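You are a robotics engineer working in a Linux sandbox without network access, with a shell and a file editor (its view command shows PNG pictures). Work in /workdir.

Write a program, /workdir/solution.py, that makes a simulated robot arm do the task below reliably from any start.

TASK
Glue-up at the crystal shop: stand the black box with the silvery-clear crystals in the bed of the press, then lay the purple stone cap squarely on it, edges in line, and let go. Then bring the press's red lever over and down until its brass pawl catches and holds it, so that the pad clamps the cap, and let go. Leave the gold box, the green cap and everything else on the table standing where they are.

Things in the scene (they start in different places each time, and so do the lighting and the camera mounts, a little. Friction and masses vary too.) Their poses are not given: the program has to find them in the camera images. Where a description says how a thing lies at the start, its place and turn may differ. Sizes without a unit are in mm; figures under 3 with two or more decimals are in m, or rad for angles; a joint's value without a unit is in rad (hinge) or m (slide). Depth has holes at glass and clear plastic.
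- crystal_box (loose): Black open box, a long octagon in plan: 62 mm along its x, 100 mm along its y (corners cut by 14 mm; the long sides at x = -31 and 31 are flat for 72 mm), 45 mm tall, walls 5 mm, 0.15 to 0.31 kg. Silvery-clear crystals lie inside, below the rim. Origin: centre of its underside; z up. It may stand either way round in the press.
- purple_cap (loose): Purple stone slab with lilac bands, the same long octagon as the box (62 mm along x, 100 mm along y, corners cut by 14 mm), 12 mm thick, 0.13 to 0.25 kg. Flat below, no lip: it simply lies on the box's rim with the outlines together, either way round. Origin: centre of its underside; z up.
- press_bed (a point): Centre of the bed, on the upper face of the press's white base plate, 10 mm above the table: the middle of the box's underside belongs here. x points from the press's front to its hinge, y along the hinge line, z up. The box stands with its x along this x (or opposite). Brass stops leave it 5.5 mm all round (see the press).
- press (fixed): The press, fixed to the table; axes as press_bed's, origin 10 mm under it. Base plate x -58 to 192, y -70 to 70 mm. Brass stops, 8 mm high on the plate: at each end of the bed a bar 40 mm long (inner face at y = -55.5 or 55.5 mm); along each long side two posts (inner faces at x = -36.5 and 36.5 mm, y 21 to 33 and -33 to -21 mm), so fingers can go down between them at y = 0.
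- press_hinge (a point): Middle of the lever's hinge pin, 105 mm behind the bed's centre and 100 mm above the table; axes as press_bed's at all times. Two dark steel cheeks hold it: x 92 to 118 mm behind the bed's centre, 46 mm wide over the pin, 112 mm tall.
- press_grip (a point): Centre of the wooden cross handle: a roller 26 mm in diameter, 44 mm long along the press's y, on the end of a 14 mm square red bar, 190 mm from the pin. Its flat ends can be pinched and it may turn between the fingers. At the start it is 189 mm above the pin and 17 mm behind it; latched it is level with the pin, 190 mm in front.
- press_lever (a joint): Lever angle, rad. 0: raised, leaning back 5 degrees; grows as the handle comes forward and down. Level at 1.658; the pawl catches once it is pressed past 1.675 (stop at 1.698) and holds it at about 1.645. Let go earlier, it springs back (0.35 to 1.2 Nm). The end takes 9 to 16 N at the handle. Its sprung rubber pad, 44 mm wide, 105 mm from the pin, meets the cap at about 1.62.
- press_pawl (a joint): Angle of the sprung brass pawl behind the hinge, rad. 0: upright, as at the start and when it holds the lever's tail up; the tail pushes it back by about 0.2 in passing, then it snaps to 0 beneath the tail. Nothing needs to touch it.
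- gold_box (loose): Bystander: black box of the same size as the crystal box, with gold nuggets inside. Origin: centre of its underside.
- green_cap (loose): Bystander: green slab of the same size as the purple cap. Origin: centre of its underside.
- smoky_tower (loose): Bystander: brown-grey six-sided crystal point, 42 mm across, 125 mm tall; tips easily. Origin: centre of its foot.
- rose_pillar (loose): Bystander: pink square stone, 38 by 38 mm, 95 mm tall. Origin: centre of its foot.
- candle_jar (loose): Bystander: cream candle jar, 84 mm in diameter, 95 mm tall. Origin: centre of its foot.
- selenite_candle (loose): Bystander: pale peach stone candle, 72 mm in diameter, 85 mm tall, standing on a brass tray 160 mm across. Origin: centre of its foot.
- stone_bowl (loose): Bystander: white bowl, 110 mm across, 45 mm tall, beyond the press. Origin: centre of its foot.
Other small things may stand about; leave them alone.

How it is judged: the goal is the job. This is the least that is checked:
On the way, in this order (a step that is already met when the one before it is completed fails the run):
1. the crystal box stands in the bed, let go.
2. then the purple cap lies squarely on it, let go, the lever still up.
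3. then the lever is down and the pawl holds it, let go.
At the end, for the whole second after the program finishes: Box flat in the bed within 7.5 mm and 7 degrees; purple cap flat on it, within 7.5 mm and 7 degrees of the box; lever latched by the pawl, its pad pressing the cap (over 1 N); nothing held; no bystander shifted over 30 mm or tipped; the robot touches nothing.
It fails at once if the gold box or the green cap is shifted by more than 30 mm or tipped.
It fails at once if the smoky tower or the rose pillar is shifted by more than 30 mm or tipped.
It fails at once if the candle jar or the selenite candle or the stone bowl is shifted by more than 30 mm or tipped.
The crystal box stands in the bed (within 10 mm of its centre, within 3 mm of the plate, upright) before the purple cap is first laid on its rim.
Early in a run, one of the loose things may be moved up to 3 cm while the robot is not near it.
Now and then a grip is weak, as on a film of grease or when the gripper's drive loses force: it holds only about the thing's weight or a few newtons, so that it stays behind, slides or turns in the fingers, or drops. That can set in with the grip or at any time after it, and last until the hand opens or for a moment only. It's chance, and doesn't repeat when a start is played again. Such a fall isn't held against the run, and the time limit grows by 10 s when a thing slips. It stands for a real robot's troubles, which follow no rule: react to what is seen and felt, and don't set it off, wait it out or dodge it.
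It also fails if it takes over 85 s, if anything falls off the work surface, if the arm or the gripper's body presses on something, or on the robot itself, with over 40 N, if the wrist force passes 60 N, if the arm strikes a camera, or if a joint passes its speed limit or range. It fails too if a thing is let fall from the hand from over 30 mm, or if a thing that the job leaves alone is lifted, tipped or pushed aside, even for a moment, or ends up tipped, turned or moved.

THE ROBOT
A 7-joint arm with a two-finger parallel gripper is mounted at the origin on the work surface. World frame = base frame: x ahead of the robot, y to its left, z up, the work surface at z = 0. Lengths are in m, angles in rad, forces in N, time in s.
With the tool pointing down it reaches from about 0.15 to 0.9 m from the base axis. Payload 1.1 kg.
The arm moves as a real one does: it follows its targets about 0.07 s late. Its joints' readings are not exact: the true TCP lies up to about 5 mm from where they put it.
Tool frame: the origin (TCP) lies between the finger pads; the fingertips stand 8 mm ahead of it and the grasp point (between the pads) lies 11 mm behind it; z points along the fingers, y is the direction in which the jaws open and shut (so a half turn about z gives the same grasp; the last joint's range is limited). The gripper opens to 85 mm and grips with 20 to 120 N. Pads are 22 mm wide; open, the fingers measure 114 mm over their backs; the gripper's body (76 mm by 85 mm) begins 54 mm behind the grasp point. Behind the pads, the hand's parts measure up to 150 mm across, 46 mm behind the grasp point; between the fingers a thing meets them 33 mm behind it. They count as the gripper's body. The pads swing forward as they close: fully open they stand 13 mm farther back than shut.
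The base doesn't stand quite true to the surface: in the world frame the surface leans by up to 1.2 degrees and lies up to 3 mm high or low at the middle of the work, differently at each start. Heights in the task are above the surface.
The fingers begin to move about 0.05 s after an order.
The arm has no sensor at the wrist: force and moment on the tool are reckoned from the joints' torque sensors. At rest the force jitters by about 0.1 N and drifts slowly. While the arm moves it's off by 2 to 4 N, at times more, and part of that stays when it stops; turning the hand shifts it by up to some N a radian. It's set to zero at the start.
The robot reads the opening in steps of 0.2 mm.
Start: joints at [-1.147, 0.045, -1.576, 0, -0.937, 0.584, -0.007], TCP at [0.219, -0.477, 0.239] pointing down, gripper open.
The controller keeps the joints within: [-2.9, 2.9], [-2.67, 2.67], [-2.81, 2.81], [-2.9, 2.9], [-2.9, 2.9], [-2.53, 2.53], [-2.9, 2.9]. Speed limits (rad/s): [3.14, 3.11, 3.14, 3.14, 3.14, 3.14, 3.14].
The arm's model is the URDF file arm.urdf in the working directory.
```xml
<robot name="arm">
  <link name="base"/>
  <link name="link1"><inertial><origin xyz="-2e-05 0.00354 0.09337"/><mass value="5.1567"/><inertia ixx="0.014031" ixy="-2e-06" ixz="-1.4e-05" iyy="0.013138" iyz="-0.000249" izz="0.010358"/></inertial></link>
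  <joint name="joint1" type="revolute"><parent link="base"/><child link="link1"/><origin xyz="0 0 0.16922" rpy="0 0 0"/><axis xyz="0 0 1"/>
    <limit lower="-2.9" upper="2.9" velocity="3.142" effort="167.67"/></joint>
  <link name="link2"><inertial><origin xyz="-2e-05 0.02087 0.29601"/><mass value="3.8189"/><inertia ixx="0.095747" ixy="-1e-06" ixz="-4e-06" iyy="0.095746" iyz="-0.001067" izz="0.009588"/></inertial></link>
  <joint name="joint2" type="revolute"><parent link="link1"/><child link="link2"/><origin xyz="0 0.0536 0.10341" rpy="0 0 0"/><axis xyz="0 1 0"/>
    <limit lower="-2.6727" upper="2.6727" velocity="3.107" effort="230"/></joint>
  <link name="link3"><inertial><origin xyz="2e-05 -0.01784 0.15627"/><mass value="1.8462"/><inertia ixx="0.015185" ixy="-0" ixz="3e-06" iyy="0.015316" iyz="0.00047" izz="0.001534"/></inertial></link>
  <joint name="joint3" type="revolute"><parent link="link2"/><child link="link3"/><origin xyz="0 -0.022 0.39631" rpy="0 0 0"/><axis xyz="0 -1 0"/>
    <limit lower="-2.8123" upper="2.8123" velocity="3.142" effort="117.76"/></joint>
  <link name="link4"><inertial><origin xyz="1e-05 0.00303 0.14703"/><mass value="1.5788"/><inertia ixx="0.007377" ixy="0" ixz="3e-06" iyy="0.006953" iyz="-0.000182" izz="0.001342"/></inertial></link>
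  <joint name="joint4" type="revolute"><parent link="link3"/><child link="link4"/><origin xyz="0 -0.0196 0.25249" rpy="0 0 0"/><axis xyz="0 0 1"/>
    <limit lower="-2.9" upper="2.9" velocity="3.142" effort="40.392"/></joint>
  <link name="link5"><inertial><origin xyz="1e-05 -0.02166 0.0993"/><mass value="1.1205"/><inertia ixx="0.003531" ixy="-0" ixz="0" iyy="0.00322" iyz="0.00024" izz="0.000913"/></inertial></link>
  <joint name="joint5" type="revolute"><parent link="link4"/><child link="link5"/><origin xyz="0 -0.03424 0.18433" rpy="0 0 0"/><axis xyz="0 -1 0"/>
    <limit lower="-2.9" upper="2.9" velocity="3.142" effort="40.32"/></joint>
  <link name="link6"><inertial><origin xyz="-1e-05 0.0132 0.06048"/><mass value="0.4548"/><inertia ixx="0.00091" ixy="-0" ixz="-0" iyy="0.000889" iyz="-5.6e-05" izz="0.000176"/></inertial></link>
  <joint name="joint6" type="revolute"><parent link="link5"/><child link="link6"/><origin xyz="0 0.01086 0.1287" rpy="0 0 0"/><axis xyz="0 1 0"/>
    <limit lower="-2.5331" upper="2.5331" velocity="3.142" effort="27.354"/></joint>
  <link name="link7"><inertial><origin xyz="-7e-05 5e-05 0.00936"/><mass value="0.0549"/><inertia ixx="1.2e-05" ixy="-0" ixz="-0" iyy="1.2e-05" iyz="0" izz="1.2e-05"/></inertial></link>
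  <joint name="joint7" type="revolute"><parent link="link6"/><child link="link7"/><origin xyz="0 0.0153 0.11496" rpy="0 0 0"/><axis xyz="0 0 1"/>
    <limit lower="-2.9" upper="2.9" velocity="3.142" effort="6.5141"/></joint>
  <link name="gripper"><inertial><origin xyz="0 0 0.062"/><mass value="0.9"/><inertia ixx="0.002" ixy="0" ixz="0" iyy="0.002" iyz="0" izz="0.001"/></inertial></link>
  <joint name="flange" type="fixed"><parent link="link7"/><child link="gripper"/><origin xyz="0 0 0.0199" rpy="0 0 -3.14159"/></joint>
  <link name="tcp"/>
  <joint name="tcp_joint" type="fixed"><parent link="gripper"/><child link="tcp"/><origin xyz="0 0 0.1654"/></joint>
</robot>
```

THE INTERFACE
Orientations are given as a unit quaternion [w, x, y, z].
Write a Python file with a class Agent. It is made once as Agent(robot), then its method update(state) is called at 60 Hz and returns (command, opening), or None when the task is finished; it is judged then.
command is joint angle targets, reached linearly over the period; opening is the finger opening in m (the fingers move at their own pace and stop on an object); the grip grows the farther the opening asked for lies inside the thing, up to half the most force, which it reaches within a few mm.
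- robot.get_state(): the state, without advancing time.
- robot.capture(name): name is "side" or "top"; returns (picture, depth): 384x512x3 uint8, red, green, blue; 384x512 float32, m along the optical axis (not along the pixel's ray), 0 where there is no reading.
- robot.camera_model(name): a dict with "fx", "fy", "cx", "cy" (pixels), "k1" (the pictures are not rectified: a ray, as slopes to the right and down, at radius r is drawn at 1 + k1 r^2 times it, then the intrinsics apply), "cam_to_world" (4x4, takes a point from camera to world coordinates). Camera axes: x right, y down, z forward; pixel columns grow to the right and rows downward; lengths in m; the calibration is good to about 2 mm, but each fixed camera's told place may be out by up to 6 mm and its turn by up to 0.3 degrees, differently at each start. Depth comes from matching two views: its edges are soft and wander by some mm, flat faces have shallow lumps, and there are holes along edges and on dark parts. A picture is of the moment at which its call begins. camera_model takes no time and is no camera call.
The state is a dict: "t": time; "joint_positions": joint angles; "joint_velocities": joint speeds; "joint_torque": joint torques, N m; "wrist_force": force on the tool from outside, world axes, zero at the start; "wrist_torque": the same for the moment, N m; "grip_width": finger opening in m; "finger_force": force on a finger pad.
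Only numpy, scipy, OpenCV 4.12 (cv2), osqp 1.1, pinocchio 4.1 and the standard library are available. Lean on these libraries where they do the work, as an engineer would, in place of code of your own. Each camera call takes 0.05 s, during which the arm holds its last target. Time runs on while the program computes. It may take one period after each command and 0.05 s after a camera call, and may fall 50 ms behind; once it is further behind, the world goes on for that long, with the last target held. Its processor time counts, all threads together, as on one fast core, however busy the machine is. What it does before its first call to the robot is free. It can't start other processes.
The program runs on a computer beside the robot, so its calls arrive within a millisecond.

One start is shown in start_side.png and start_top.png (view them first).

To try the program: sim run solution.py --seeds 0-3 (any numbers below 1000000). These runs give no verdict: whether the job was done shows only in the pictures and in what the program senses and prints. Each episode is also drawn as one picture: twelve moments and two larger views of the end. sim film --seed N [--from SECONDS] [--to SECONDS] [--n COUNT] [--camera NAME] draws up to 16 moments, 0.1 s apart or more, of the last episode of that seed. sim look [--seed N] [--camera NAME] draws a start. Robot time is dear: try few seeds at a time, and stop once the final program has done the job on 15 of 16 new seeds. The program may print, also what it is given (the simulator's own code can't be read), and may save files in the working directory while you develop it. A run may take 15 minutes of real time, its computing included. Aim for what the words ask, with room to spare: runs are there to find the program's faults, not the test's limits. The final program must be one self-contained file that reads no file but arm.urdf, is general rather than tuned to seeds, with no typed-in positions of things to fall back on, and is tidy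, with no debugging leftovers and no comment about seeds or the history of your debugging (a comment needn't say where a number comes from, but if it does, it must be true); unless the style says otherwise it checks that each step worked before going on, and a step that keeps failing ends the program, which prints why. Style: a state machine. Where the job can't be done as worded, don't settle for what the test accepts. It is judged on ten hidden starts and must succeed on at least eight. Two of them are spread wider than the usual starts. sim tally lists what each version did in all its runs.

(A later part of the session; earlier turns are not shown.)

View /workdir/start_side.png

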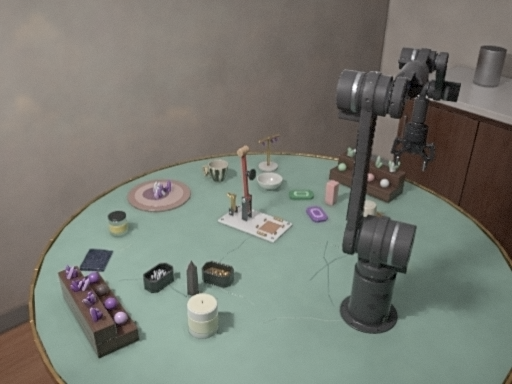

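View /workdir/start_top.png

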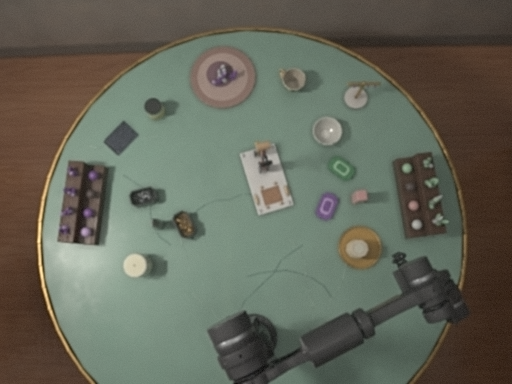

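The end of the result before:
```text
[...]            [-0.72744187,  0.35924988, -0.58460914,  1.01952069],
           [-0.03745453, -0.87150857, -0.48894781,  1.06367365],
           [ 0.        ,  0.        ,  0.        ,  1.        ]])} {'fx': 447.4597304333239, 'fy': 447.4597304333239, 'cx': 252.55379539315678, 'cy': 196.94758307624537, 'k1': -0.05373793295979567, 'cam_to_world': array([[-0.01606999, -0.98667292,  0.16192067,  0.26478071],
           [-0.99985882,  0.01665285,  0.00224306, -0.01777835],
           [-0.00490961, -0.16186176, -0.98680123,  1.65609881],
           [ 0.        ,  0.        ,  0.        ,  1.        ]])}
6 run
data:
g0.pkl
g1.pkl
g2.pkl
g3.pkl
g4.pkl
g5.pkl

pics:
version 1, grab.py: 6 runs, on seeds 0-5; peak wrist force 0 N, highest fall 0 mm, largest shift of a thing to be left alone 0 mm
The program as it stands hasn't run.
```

```bash
cd /workdir; cd data; mv g3.pkl s0.pkl; mv g2.pkl s1.pkl; mv g1.pkl s2.pkl; mv g0.pkl s3.pkl; mv g5.pkl s4.pkl; mv g4.pkl s5.pkl; cd ..
cat > v.py <<'E'
import pickle,numpy as np,cv2
T=[];S=[]
for i in range(6):
    d=pickle.load(open(f'data/s{i}.pkl','rb'))
    T.append(cv2.resize(d['top'][0][0][90:310,90:420],None,fx=2,fy=2,interpolation=cv2.INTER_CUBIC))
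    S.append(cv2.resize(d['side'][0][0][130:350,90:420],None,fx=2,fy=2,interpolation=cv2.INTER_CUBIC))
for n,A in(('T',T),('S',S)):
    cv2.imwrite(f'pics/{n}.png',np.vstack([np.hstack(A[:3]),np.hstack(A[3:])])[...,::-1])
d=pickle.load(open(f'data/s0.pkl','rb'))
for n in('top','side'):
    I=np.array([c[0] for c in d[n]]).astype(float);D=np.array([c[1] for c in d[n]])
    print(I.std(0).mean(), np.median(D.std(0)), (D==0).mean())
E
python3 v.py; sim look --seed 0; sim look --seed 0 --camera foo; python3 -c "import matplotlib"
```

View /workdir/pics/T.png

View /workdir/pics/S.png

```text
1.737379483473581 0.0049916315 0.06090121799045139
1.4152869666170116 0.007036346 0.11641438802083333
picture: /workdir/pics/look_1.png
refused: cameras: side, top
Traceback (most recent call last):
  File "<string>", line 1, in <module>
    import matplotlib
ModuleNotFoundError: No module named 'matplotlib'
```

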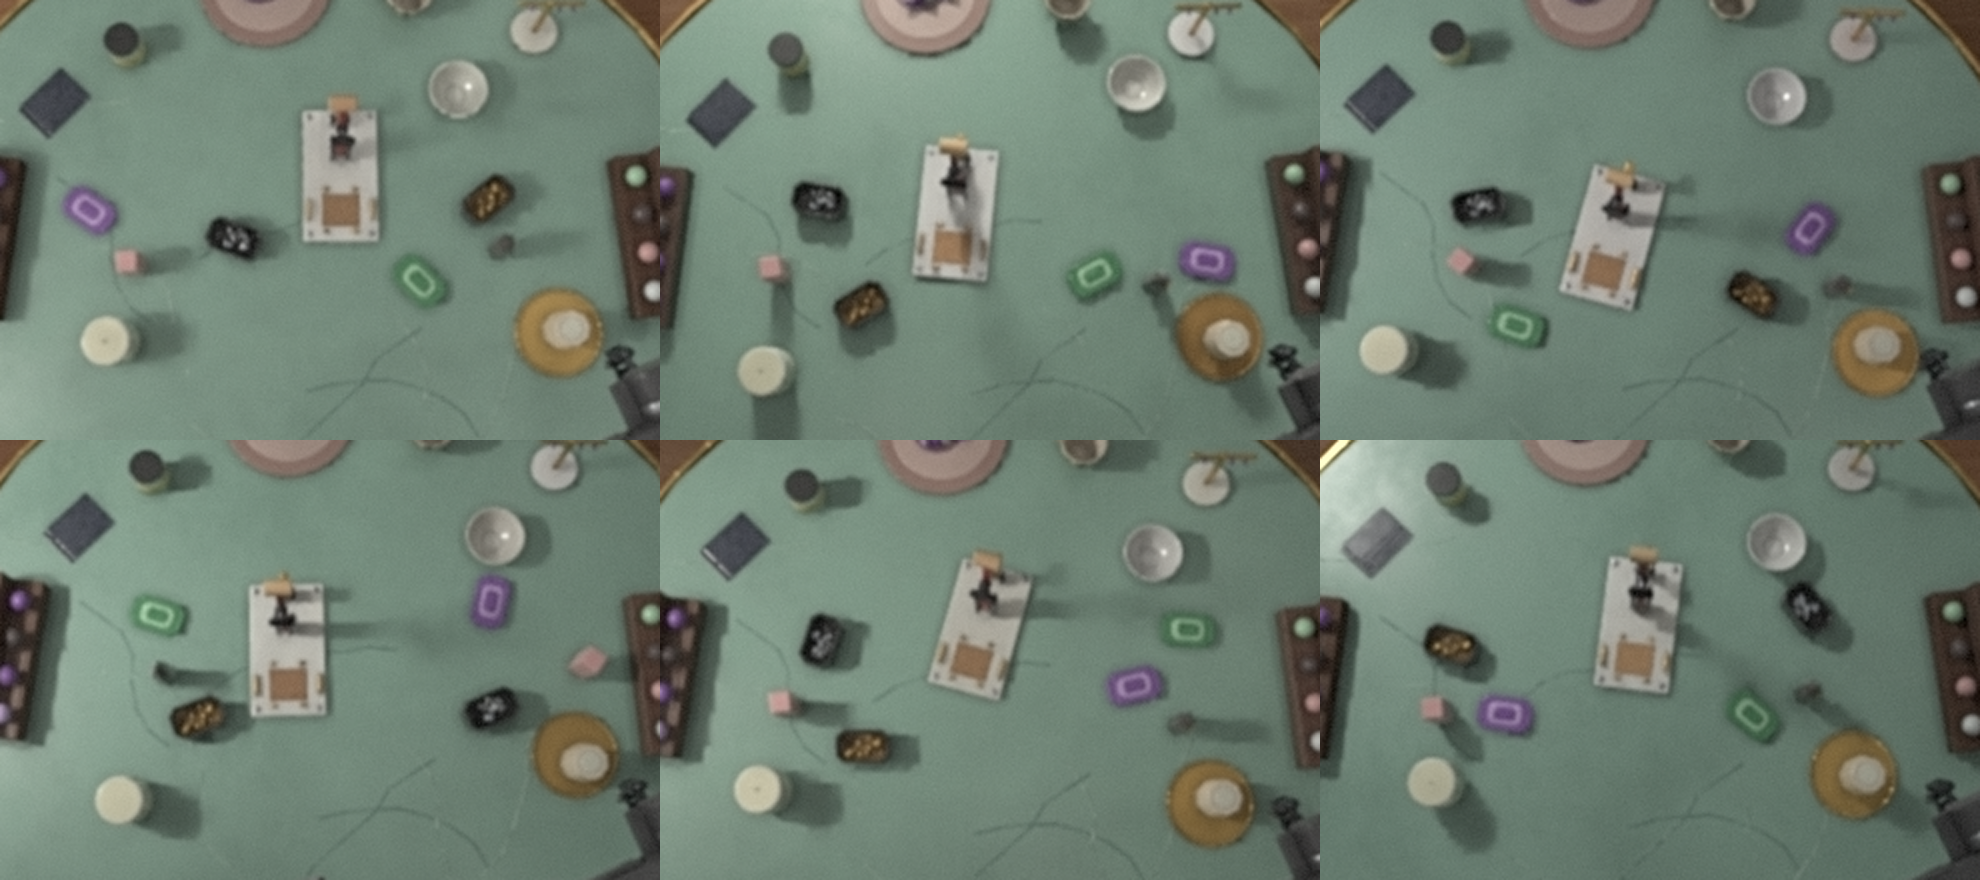

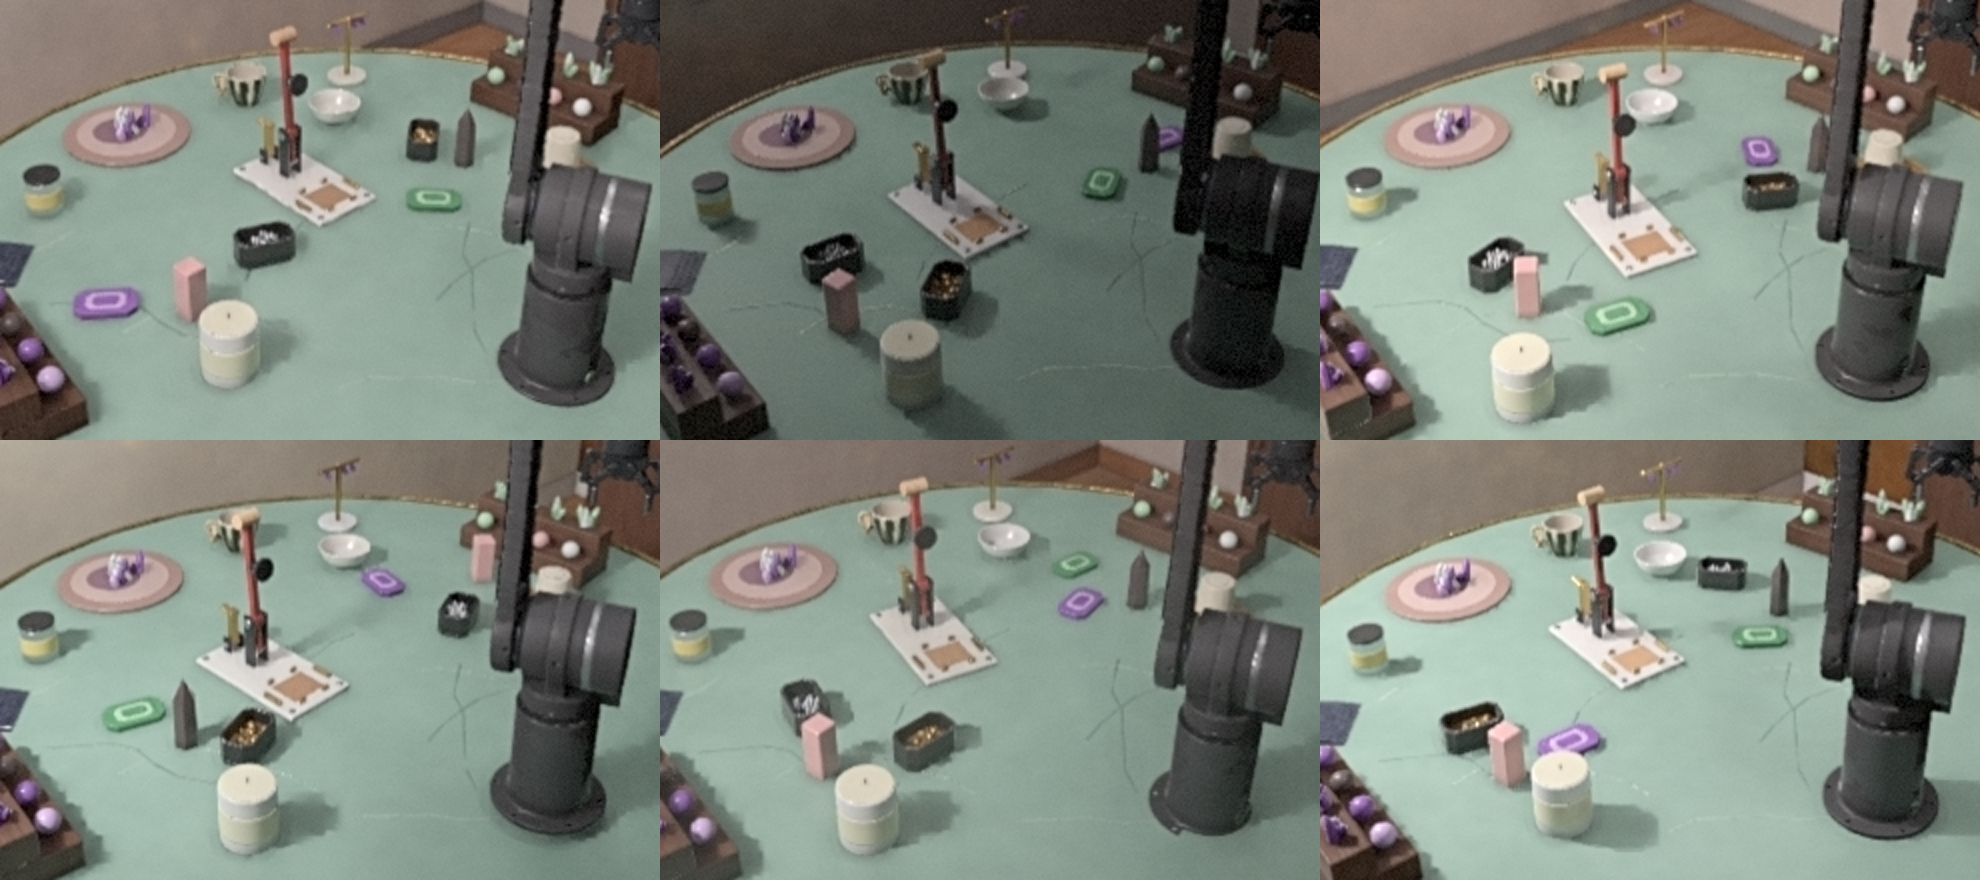

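```bash
cd /workdir; cat > v2.py <<'E'
import pickle,numpy as np,cv2
def proj(m,P):
    T=m['cam_to_world'];c=(P-T[:3,3])@T[:3,:3];s=c[...,:2]/c[...,2:]
    s=s*(1+m['k1']*(s**2).sum(-1,keepdims=True));return s*[m['fx'],m['fy']]+[m['cx'],m['cy']]
def cloud(m,D):
    v,u=np.mgrid[:384,:512];s=np.stack([(u-m['cx'])/m['fx'],(v-m['cy'])/m['fy']],-1);r=s.copy()
    for i in range(5): r=s/(1+m['k1']*(r**2).sum(-1,keepdims=True))
    T=m['cam_to_world'];return (np.dstack([r,np.ones((384,512))])*D[...,None])@T[:3,:3].T+T[:3,3]
if __name__=='__main__':
  rows=[]
  for i in (0,1,3):
    d=pickle.load(open(f'data/s{i}.pkl','rb'));m=d['top_m']
    I=np.mean([c[0] for c in d['top']],0).astype(np.float32);D=np.array([c[1] for c in d['top']]);n=(D>0).sum(0);D=D.sum(0)/np.maximum(n,1)
    P=cloud(m,D);z=np.where(n>0,P[...,2],np.nan).astype(np.float32)
    x,y=np.meshgrid(np.arange(.72,.2,-.001),np.arange(.5,-.5,-.001),indexing='ij')
    uv=proj(m,np.dstack([x,y,0*x])).astype(np.float32)
    a=cv2.remap(I,uv,None,cv2.INTER_CUBIC).clip(0,255).astype(np.uint8)[...,::-1]
    h=cv2.remap(z,uv,None,cv2.INTER_NEAREST)
    b=cv2.applyColorMap((np.nan_to_num(h+.02)/.13*255).clip(0,255).astype(np.uint8),cv2.COLORMAP_TURBO);b[np.isnan(h)]=0
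    rows.append(np.hstack([a,b]))
  cv2.imwrite('pics/o.png',np.vstack(rows))
  d=pickle.load(open(f'data/s3.pkl','rb'))
  I=np.mean([c[0] for c in d['side']],0).astype(np.uint8);J=np.mean([c[0] for c in d['top']],0).astype(np.uint8)
  cv2.imwrite('pics/z.png',np.hstack([cv2.resize(I[150:280,170:280],None,fx=7,fy=7,interpolation=cv2.INTER_CUBIC),cv2.resize(I[70:200,370:480],None,fx=7,fy=7,interpolation=cv2.INTER_CUBIC)])[...,::-1])
E
python3 v2.py
```

View /workdir/pics/o.png

View /workdir/pics/z.png

View /workdir/pics/look_1.png

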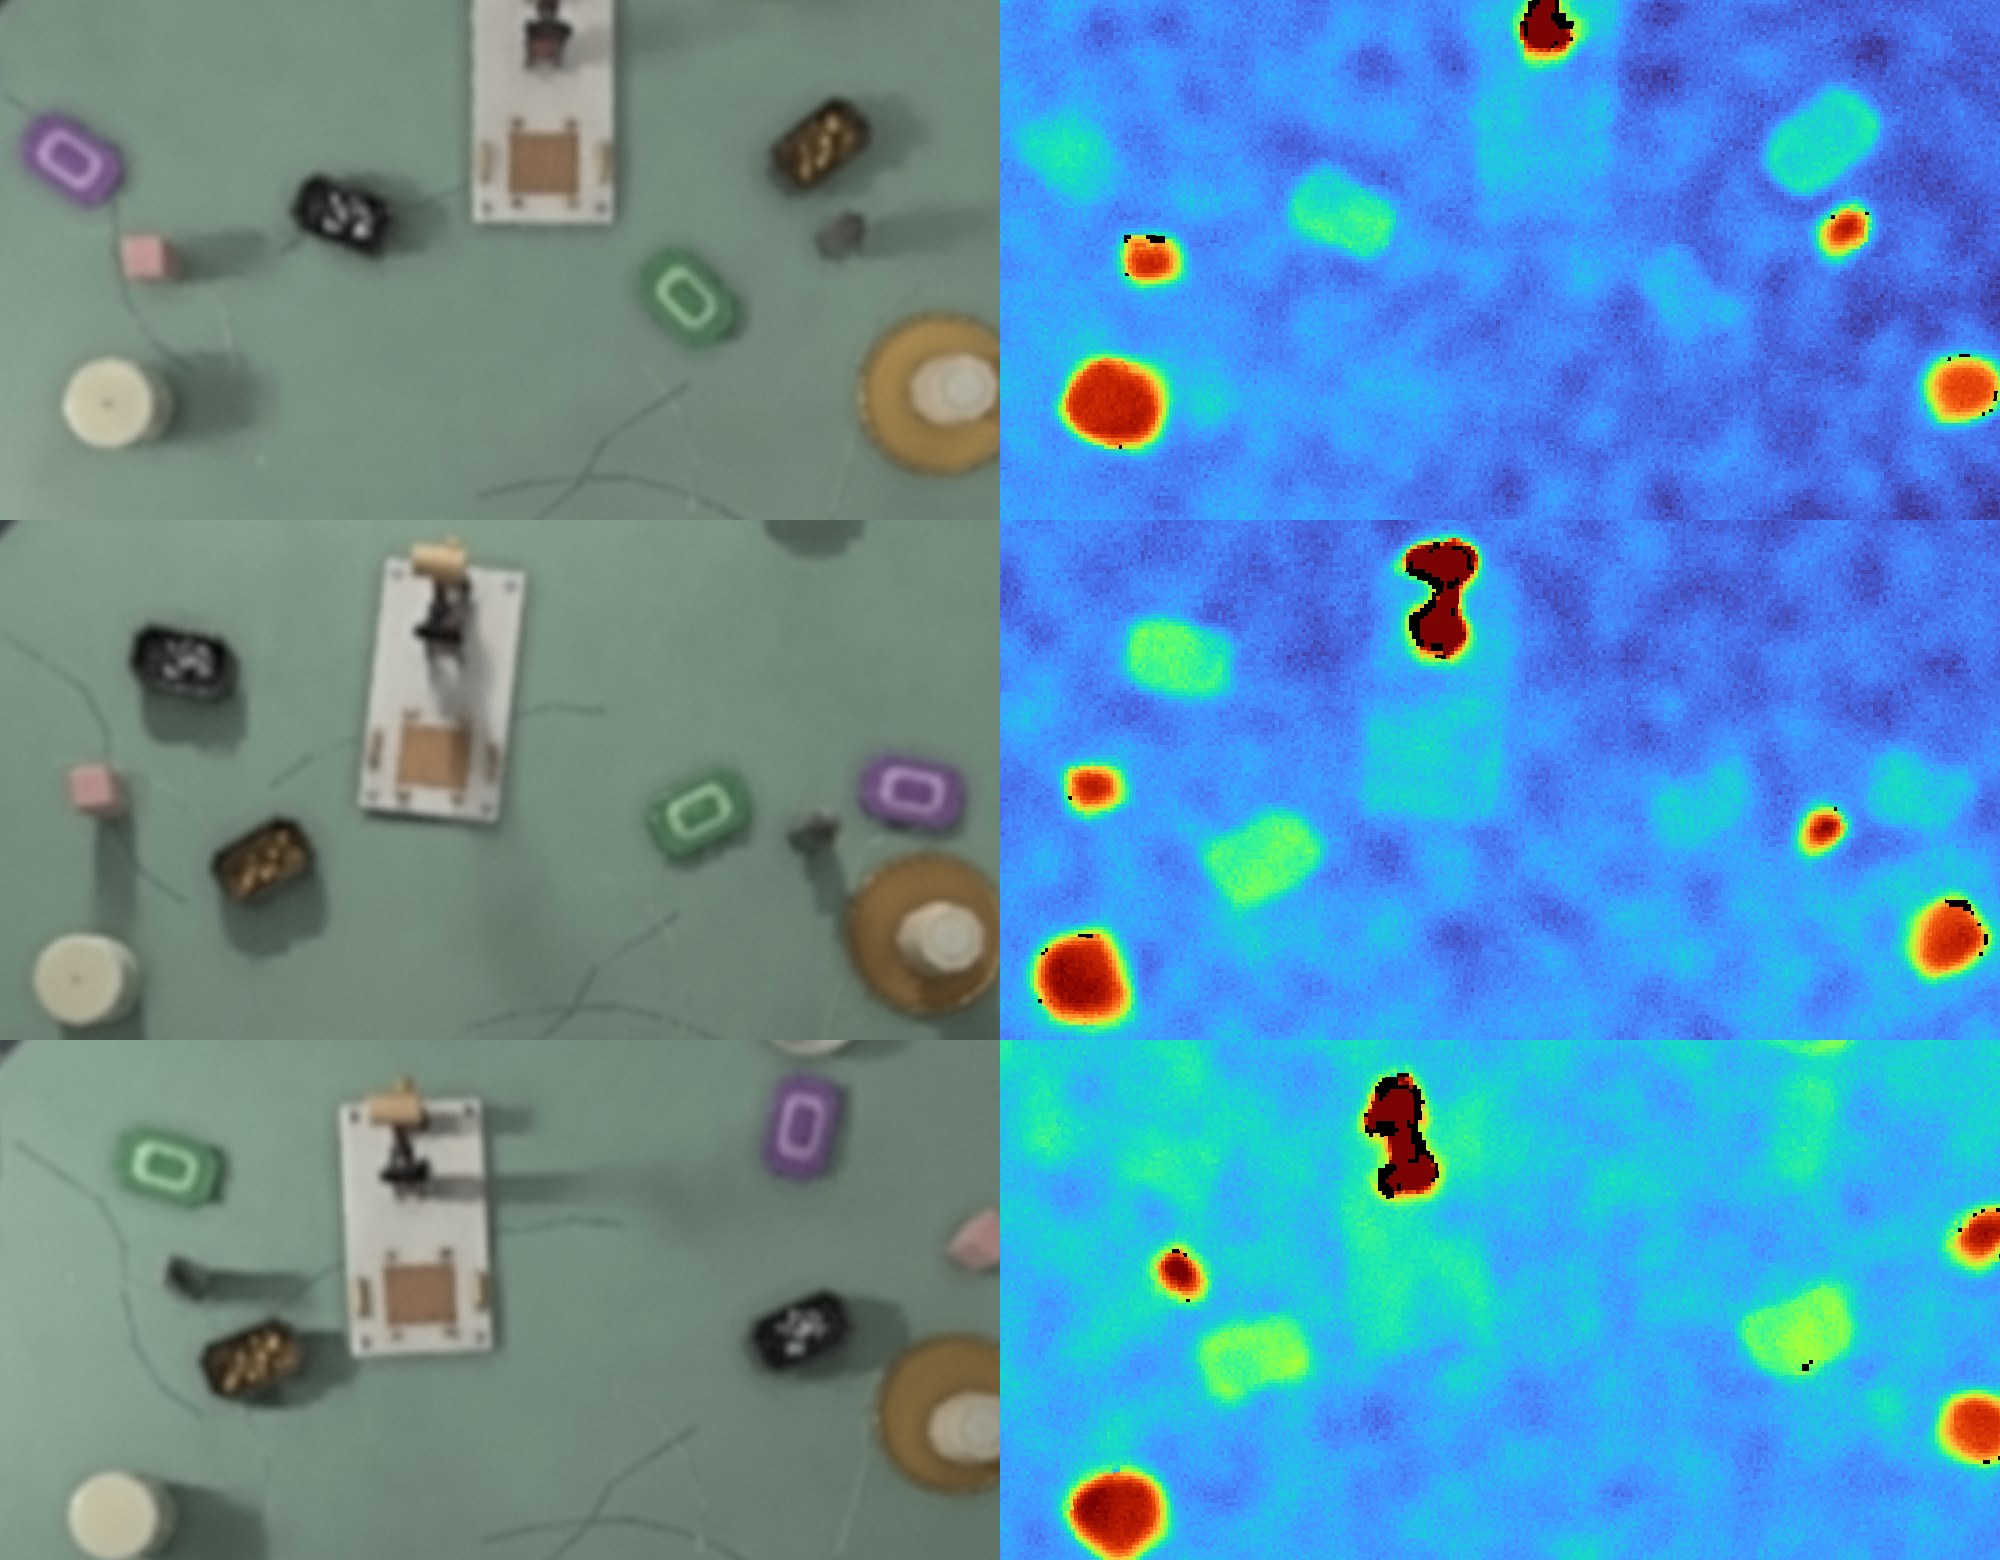

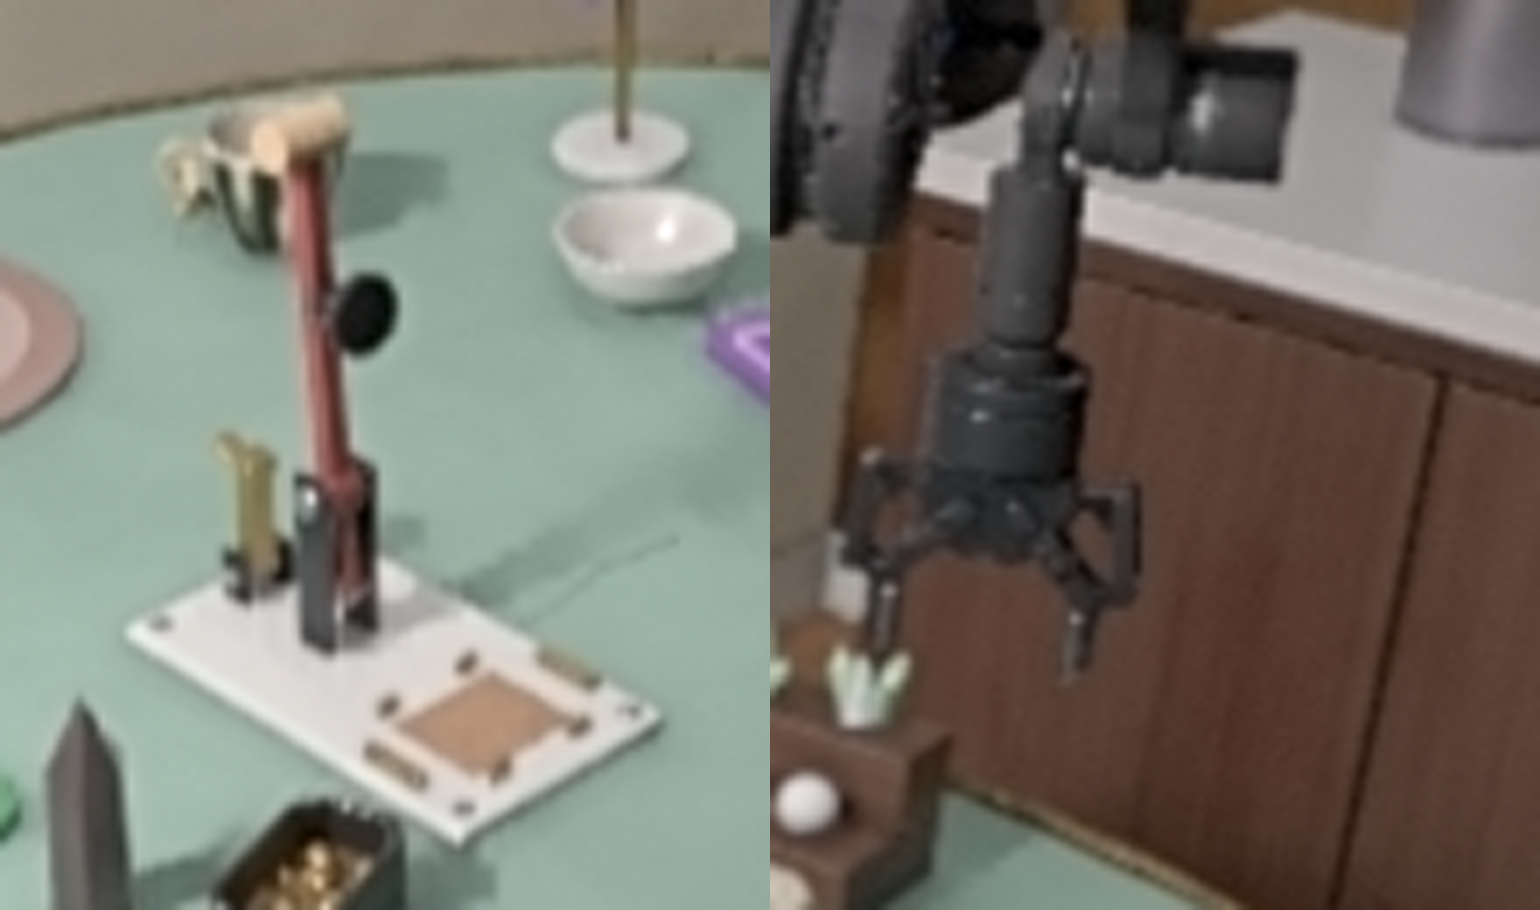

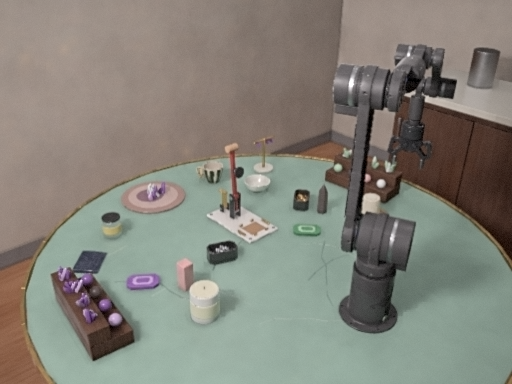

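```bash
cd /workdir; mkdir -p src; cat > src/a_head.py <<'E'
"""Glue-up: crystal box into the press, purple cap onto the box, lever down until the pawl holds.

All work is done in the table frame (z = 0 on the surface). The top camera finds the things by
fitting their outlines; the fingertips feel the press's bed to tie that frame to the arm; the side
camera measures how a thing sits in the hand just before it is set down.
"""
import enum
import itertools

import cv2
import numpy as np
import pinocchio as pin
from scipy import ndimage

cv2.setNumThreads(1)

DT = 1 / 60
X, Y, Z = np.eye(3)

# The things (m, rad).
WIDTH, LENGTH, CORNER = 0.062, 0.100, 0.014
BOX_HEIGHT, CAP_HEIGHT = 0.045, 0.012
PLATE_X, PLATE_Y, PLATE_TOP = (-0.058, 0.192), 0.070, 0.010
STOP_HEIGHT, BAR_Y, POST_X, POST_Y = 0.008, 0.0555, 0.0365, 0.027
HINGE = np.array([0.105, 0.0, 0.100])
LEVER_RADIUS, LEVER_LEAN, HANDLE_WIDTH = 0.190, np.radians(5), 0.044
LEVER_PAD, LEVER_HELD, LEVER_CATCH, LEVER_STOP = 1.62, 1.645, 1.675, 1.698

# The hand.
FULL_OPEN, PAD_WIDTH, GRASP_BEHIND_TCP = 0.085, 0.022, 0.011


def pose(x=0.0, y=0.0, z=0.0, yaw=0.0, pitch=0.0, roll=0.0):
    return pin.SE3(pin.rpy.rpyToMatrix(roll, pitch, yaw), np.array([x, y, z], float))


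def yaw_of(frame):
    return np.arctan2(frame.rotation[1, 0], frame.rotation[0, 0])


def half_turn(angle):
    """The angle, taken modulo half a turn, that is nearest to zero."""
    return (angle + np.pi / 2) % np.pi - np.pi / 2


def apply(frame, points):
    return points @ frame.rotation.T + frame.translation


def prism(outline, height):
    return np.array([(x, y, z) for z in (0.0, height) for x, y in outline])


OCTAGON = [(sx * x, sy * y) for sx in (-1, 1) for sy in (-1, 1)
           for x, y in ((WIDTH / 2, LENGTH / 2 - CORNER), (WIDTH / 2 - CORNER, LENGTH / 2))]
BOX_SHAPE = prism(OCTAGON, BOX_HEIGHT)
CAP_SHAPE = prism(OCTAGON, CAP_HEIGHT)
PLATE_SHAPE = prism(list(itertools.product(PLATE_X, (-PLATE_Y, PLATE_Y))), PLATE_TOP)


E
cat > src/b_vision.py <<'E'
# ---------------------------------------------------------------- vision

class Camera:
    """A calibrated camera. Its frame starts out in the world and is later put in the table's."""

    def __init__(self, robot, name):
        model = robot.camera_model(name)
        self.robot, self.name, self.k1 = robot, name, model["k1"]
        self.focal = np.array([model["fx"], model["fy"]])
        self.centre = np.array([model["cx"], model["cy"]])
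        self.frame = pin.SE3(np.array(model["cam_to_world"], float))
        drawn = (np.dstack(np.meshgrid(np.arange(512), np.arange(384))) - self.centre) / self.focal
        slopes = drawn
        for _ in range(5):
            slopes = drawn / (1 + self.k1 * (slopes ** 2).sum(-1, keepdims=True))
        self.rays = np.dstack([slopes, np.ones((384, 512))])

    def capture(self, count):
        """Picture and depth, averaged over several shots; depth is NaN where there is none."""
        pictures, depths = zip(*(self.robot.capture(self.name) for _ in range(count)))
        readings = np.count_nonzero(depths, axis=0)
        depth = np.sum(depths, axis=0) / np.where(readings > 0, readings, np.nan)
        return np.mean(pictures, axis=0, dtype=np.float32), depth

    def project(self, points):
        local = apply(self.frame.inverse(), points)
        slopes = local[..., :2] / local[..., 2:]
        return slopes * (1 + self.k1 * (slopes ** 2).sum(-1, keepdims=True)) * self.focal + self.centre

    def cloud(self, depth):
        return apply(self.frame, self.rays * depth[..., None])

    def at_height(self, mask, height):
        """Where the rays of the masked pixels meet a level plane."""
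        rays = self.rays[mask] @ self.frame.rotation.T
        origin = self.frame.translation
        return origin + rays * ((height - origin[2]) / rays[:, 2:])

    def hull_mask(self, points):
        mask = np.zeros((384, 512), np.uint8)
        cv2.fillConvexPoly(mask, cv2.convexHull(np.round(self.project(points)).astype(np.int32)), 1)
        return mask.astype(bool)


def disc(diameter):
    return cv2.getStructuringElement(cv2.MORPH_ELLIPSE, (diameter, diameter))


def blobs(mask, close, trim):
    """The separate patches of a mask, with gaps closed and thin parts trimmed off (pixels)."""
    mask = cv2.morphologyEx(mask.astype(np.uint8), cv2.MORPH_CLOSE, disc(close))
    mask = ndimage.binary_fill_holes(mask).astype(np.uint8)
    count, labels = cv2.connectedComponents(cv2.morphologyEx(mask, cv2.MORPH_OPEN, disc(trim)))
    return [labels == label for label in range(1, count)]


def rectangle(points):
    """Centre, short side, long side and the short side's direction of the points' plan."""
    centre, (a, b), angle = cv2.minAreaRect(points[:, :2].astype(np.float32))
    return np.array(centre), min(a, b), max(a, b), np.radians(angle if a < b else angle + 90)


def purpleness(picture):
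    red, green, blue = np.moveaxis(picture, -1, 0)
    return ((red + blue) / 2 - green) / (picture.mean(-1) + 15)


def fit_outline(camera, inside, corners, spread, hidden=None, reaches=(4, 3, 2, 2, 2)):
    """Fit a convex body's silhouette to the edges at which the image `inside` falls off outwards.

    corners(p) gives the body's corners for parameters p, which start at zero and are expected
    within `spread`. Returns p and the share of the unhidden outline that lies on an edge.
    """
    spread = np.append(spread, 0.3)  # the last parameter swells the outline, in pixels
    params = np.zeros(len(spread))
    for reach in reaches:
        pixels = camera.project(corners(params[:-1]))
        first = cv2.convexHull(pixels.astype(np.float32), returnPoints=False).ravel()
        second = np.roll(first, -1)
        counts = np.round(np.linalg.norm(pixels[second] - pixels[first], axis=1)).astype(int)
        along = np.concatenate([(np.arange(n) + 0.5) / max(n, 1) for n in counts])[:, None]
        first, second = np.repeat(first, counts), np.repeat(second, counts)

        def outline(p):
            ends = camera.project(corners(p[:-1]))
            return ends[first] * (1 - along) + ends[second] * along

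        points = outline(params)
        normals = (pixels[second] - pixels[first]) @ np.array([[0.0, -1.0], [1.0, 0.0]])
        normals /= np.linalg.norm(normals, axis=1, keepdims=True)
        steps = np.arange(-reach - 1, reach + 1.01, 0.25)
        probes = points[:, None] + steps[:, None] * normals[:, None]
        profiles = cv2.remap(inside, probes.astype(np.float32), None, cv2.INTER_CUBIC)
        fall = -ndimage.gaussian_filter1d(profiles, 2.0, axis=1, order=1, mode="nearest")
        peak = fall[:, 4:-4].argmax(1) + 4
        before, top, after = (fall[np.arange(len(peak)), peak + k] for k in (-1, 0, 1))
        curvature = np.minimum(before - 2 * top + after, -1e-9)
        errors = steps[peak] + 0.125 * np.clip((before - after) / curvature, -1, 1) - params[-1]
        seen = np.ones(len(points), bool)
        if hidden is not None:
            seen = ~ndimage.map_coordinates(hidden, points.T[::-1], order=0)
        if seen.sum() < 12:
            return params[:-1], 0.0
        edge = seen & (top >= np.maximum(before, after)) & (top > 0.25 * np.percentile(top[seen], 75))
        slopes = np.column_stack([((outline(params + 1e-5 * unit) - points) * normals).sum(1) / 1e-5
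                                  for unit in np.eye(len(params))])
        slopes[:, -1] = 1.0
        change = np.zeros(len(params))
        for softness in (reach, 1.0, 0.6, 0.6):
            weights = edge / (1 + ((errors - slopes @ change) / softness) ** 2)
            change = np.linalg.solve(slopes.T * weights @ slopes + np.diag(spread ** -2.0),
                                     slopes.T * weights @ errors - params / spread ** 2)
        params += change
    return params[:-1], np.mean((edge & (np.abs(errors - slopes @ change) < 0.8))[seen])


def fit_standing(camera, inside, shape, guess):
    """Refine the place and turn of a body that stands level."""
    def moved(p):
        return guess * pose(p[0], p[1], 0.0, p[2])

    params, quality = fit_outline(camera, inside, lambda p: apply(moved(p), shape), [0.02, 0.02, 0.3])
    return moved(params), quality


def fit_surface(cloud):
    """Coefficients (a, b, c) of the table z = a x + b y + c, and the middle of the part used."""
    points = cloud[::3, ::3].reshape(-1, 3)
    reach = np.linalg.norm(points[:, :2], axis=1)
    points = points[(np.abs(points[:, 2]) < 0.05) & (points[:, 0] > 0.1) & (reach < 0.85)]
    terms = np.column_stack([points[:, :2], np.ones(len(points))])
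    keep = np.ones(len(points), bool)
    for tolerance in (0.02, 0.012, 0.008, 0.007, 0.007):
        plane = np.linalg.lstsq(terms[keep], points[keep, 2], rcond=None)[0]
        keep = np.abs(terms @ plane - points[:, 2]) < tolerance
    return plane, points[keep].mean(0)


class TopView:
    """One look from the top camera, which must already be in the table frame."""

    def __init__(self, camera, picture, depth):
        self.camera, self.picture = camera, picture
        plane, middle = fit_surface(camera.cloud(depth))
        above = camera.frame.translation[2]
        self.cloud = camera.cloud(depth * above / (above - middle[2]))  # the depth's scale is off
        self.height = self.cloud[..., 2]
        table = cv2.medianBlur(picture.astype(np.uint8), 101).astype(np.float32)
        self.relative = (picture + 3) / (table + 3)
        self.tint = purpleness(100 * self.relative)

    def typical_height(self, mask):
        heights = self.height[mask & np.isfinite(self.height)]
        return np.median(heights) if len(heights) else np.nan

    def find_press(self):
        """The frame of the press, on the table under the bed's centre, or None."""
        plate = (self.tint > 0.07) & (self.relative.mean(-1) > 0.6)
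        found = []
        for blob in blobs(plate | (self.height > 0.06), 3, 15):
            points = self.camera.at_height(blob, PLATE_TOP)
            centre, short, long, turn = rectangle(points)
            tall = self.cloud[blob & (self.height > 0.06)]
            if abs(short - 2 * PLATE_Y) > 0.03 or abs(long - np.ptp(PLATE_X)) > 0.05 or len(tall) < 10:
                continue
            back = np.array([-np.sin(turn), np.cos(turn)])
            back *= np.sign((tall[:, :2].mean(0) - centre) @ back)
            bed = centre - back * (long / 2 + PLATE_X[0])
            guess = pose(*bed, 0.0, np.arctan2(back[1], back[0]))
            found.append(fit_standing(self.camera, self.picture[..., 0].copy(), PLATE_SHAPE, guess))
        return self.best(found)

    def octagons(self, mask, inside, shape, base_of):
        """(frame, fit quality) of each patch of the mask that is the size of a box or a cap."""
        found = []
        for blob in blobs(mask, 5, 7):
            base = base_of(blob)
            if base is None:
                continue
            centre, short, long, turn = rectangle(self.camera.at_height(blob, base + shape[:, 2].mean()))
            if 0.045 < short < 0.088 and 0.080 < long < 0.125 and np.linalg.norm(centre) < 0.9:
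                found.append(fit_standing(self.camera, inside, shape, pose(*centre, base, turn)))
        return found

    @staticmethod
    def best(found):
        frame, quality = max(found, key=lambda item: item[1], default=(None, 0.0))
        return frame if quality > 0.55 else None
E
cat > t1.py <<'E'
import pickle,sys
exec(open('src/a_head.py').read()+open('src/b_vision.py').read())
class R:
    def __init__(s,d): s.d=d;s.i=0
    def camera_model(s,n): return s.d[n+'_m']
    def capture(s,n): s.i+=1;return s.d[n][s.i%6]
ims=[]
for i in range(6):
    r=R(pickle.load(open(f'data/s{i}.pkl','rb')));c=Camera(r,'top');s=Camera(r,'side')
    pic,dep=c.capture(3);pl,mid=fit_surface(c.cloud(dep));sp,sd=s.capture(3)
    print(i,np.degrees(pl[:2]).round(2),mid.round(3),np.degrees(fit_surface(s.cloud(sd))[0][:2]).round(2),fit_surface(s.cloud(sd))[1].round(3))
    T=pose(0,0,-pl[:2]@mid[:2],0,-pl[0],pl[1]);c.frame=T.inverse()*c.frame;s.frame=T.inverse()*s.frame
    v=TopView(c,pic,dep);P=v.find_press();print(P.translation.round(4),np.degrees(yaw_of(P)))
    for nm,f in(('tint',v.tint),('R',pic[...,0].copy()),('L',pic.mean(-1))):
        F,q=fit_standing(c,f,PLATE_SHAPE,P);print('  ',nm,((P.inverse()*F).translation*1e3).round(1),np.degrees(yaw_of(P.inverse()*F)).round(2),round(q,2))
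    for nm,f in(('tint',purpleness(sp)),('R',sp[...,0].copy()),('L',sp.mean(-1))):
        p,q=fit_outline(s,f,lambda p:apply(P,PLATE_SHAPE)+s.frame.rotation[:,:2]@p,[.02,.02],reaches=(7,4,2,2));print('   side',nm,(p*1e3).round(1),round(q,2))
    B=v.octagons(v.relative[...,1]<.5,-pic[...,1],BOX_SHAPE,lambda b:0)
    C=v.octagons(v.tint>.3,v.tint,CAP_SHAPE,lambda b:0)
    for L,sh in((B,BOX_SHAPE),(C,CAP_SHAPE)):
      for F,q in L:
        m=c.hull_mask(apply(F,sh[8:]*[.6,.7,1]))
        print('   ',F.translation.round(4),np.degrees(yaw_of(F)).round(1),round(q,2),round(v.typical_height(m),3),v.relative[m].mean(0).round(2))
    ims.append(np.hstack([(v.tint*400+100).clip(0,255)[60:330,60:450],(v.relative[60:330,60:450,1]*128).clip(0,255)]))
cv2.imwrite('pics/t.png',np.vstack([np.hstack(ims[k:k+2]) for k in(0,2,4)]))
E
python3 t1.py
```

View /workdir/pics/t.png

```text
0 [-0.02  0.71] [0.409 0.044 0.002] [-0.34  0.87] [ 0.376  0.198 -0.003]
[ 0.5558 -0.0421  0.    ] -0.009722357564397814
   tint [-0.6 -0.4  0. ] 0.07 0.93
   R [-0.  0.  0.] -0.0 0.91
   L [-0.  0.  0.] -0.01 0.92
   side tint [5.  8.2] 0.89
   side R [4.5 7.3] 0.8
   side L [4.5 7.3] 0.79
    [ 0.5683 -0.313   0.    ] 39.1 0.95 0.023 [0.76 0.54 0.41]
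    [0.5009 0.153  0.    ] 158.4 0.69 0.022 [0.55 0.47 0.51]
1 [-1.    0.18] [0.411 0.045 0.004] [-1.06  0.02] [ 0.384  0.175 -0.003]
[0.4834 0.0663 0.    ] -6.442965438684756
   tint [-0.5 -0.1  0. ] -0.05 0.94
   R [-0.1  0.   0. ] -0.0 0.93
   L [-0.  0.  0.] -0.0 0.93
   side tint [ 9.  -6.2] 0.86
   side R [ 8.  -7.4] 0.76
   side L [ 7.9 -7.4] 0.76
    [0.5698 0.3111 0.    ] 168.8 0.79 0.029 [0.51 0.44 0.48]
    [0.3747 0.2324 0.    ] 29.8 0.76 0.029 [0.68 0.49 0.38]
    [ 0.4472 -0.4104  0.    ] 168.1 1.0 0.016 [1.17 0.82 1.24]
2 [0.27 0.77] [0.423 0.05  0.007] [0.33 0.88] [0.385 0.19  0.004]
[0.4442 0.0618 0.    ] -14.098343068618806
   tint [-0.2 -0.5  0. ] 0.02 0.96
   R [-0.  0.  0.] 0.0 0.9
   L [ 0. -0.  0.] 0.01 0.87
   side tint [-7.2 -1.4] 0.89
   side R [-7.5 -2. ] 0.86
   side L [-7.5 -1.9] 0.84
    [0.5563 0.2919 0.    ] 9.4 0.78 0.027 [0.52 0.45 0.49]
    [ 0.4025 -0.2175  0.    ] 147.9 0.84 0.026 [0.73 0.51 0.4 ]
    [ 0.53   -0.3281  0.    ] 52.5 0.97 0.011 [1.13 0.77 1.18]
3 [1.09 0.1 ] [0.415 0.037 0.011] [ 1.13 -0.01] [ 0.383  0.198 -0.001]
[0.4656 0.0812 0.    ] 2.5797096095956182
   tint [-0.5 -0.4  0. ] 0.02 0.93
   R [-0.  0.  0.] -0.0 0.91
   L [-0.  0.  0.] -0.01 0.91
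   side tint [-3.1 -1.3] 0.86
   side R [-3.5 -1.8] 0.77
   side L [-3.5 -1.8] 0.74
    [ 0.428  -0.2998  0.    ] 24.8 0.8 0.029 [0.56 0.49 0.54]
    [0.3971 0.2404 0.    ] 20.5 0.65 0.025 [0.72 0.52 0.41]
    [ 0.631  -0.2999  0.    ] 77.8 0.99 0.009 [1.11 0.77 1.16]
4 [-0.8  -0.33] [0.409 0.039 0.008] [-0.75  0.07] [ 0.385  0.157 -0.012]
[0.5353 0.033  0.    ] -14.77704712524112
   tint [-0.7 -0.3  0. ] -0.05 0.91
   R [ 0.1 -0.   0. ] 0.0 0.84
   L [-0.  0.  0.] -0.0 0.84
   side tint [-7.4  0.5] 0.89
   side R [-7.5  0.3] 0.83
   side L [-7.6  0.3] 0.83
    [0.5662 0.3127 0.    ] 74.3 0.9 0.024 [0.51 0.43 0.48]
    [0.3703 0.2267 0.    ] -0.8 0.86 0.028 [0.77 0.55 0.43]
    [ 0.4915 -0.2744  0.    ] 12.9 0.91 0.014 [1.15 0.79 1.2 ]
5 [-0.03  1.04] [0.401 0.054 0.005] [-0.11  1.18] [0.377 0.182 0.007]
[0.5286 0.0082 0.    ] -7.732379004993978
   tint [-0.6 -0.3  0. ] -0.07 0.93
   R [-0.  0.  0.] -0.0 0.9
   L [0. 0. 0.] -0.0 0.9
   side tint [-4.6 -1.5] 0.88
   side R [-5.1 -2.3] 0.83
   side L [-5.1 -2.3] 0.81
    [ 0.6131 -0.316   0.    ] 127.1 0.76 0.028 [0.55 0.48 0.53]
    [0.5533 0.3435 0.    ] 162.1 0.8 0.023 [0.72 0.52 0.41]
    [0.4275 0.2474 0.    ] 170.3 1.0 0.013 [1.16 0.8  1.21]
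[ WARN:0@2.317] global loadsave.cpp:1063 imwrite_ Unsupported depth image for selected encoder is fallbacked to CV_8U.
```

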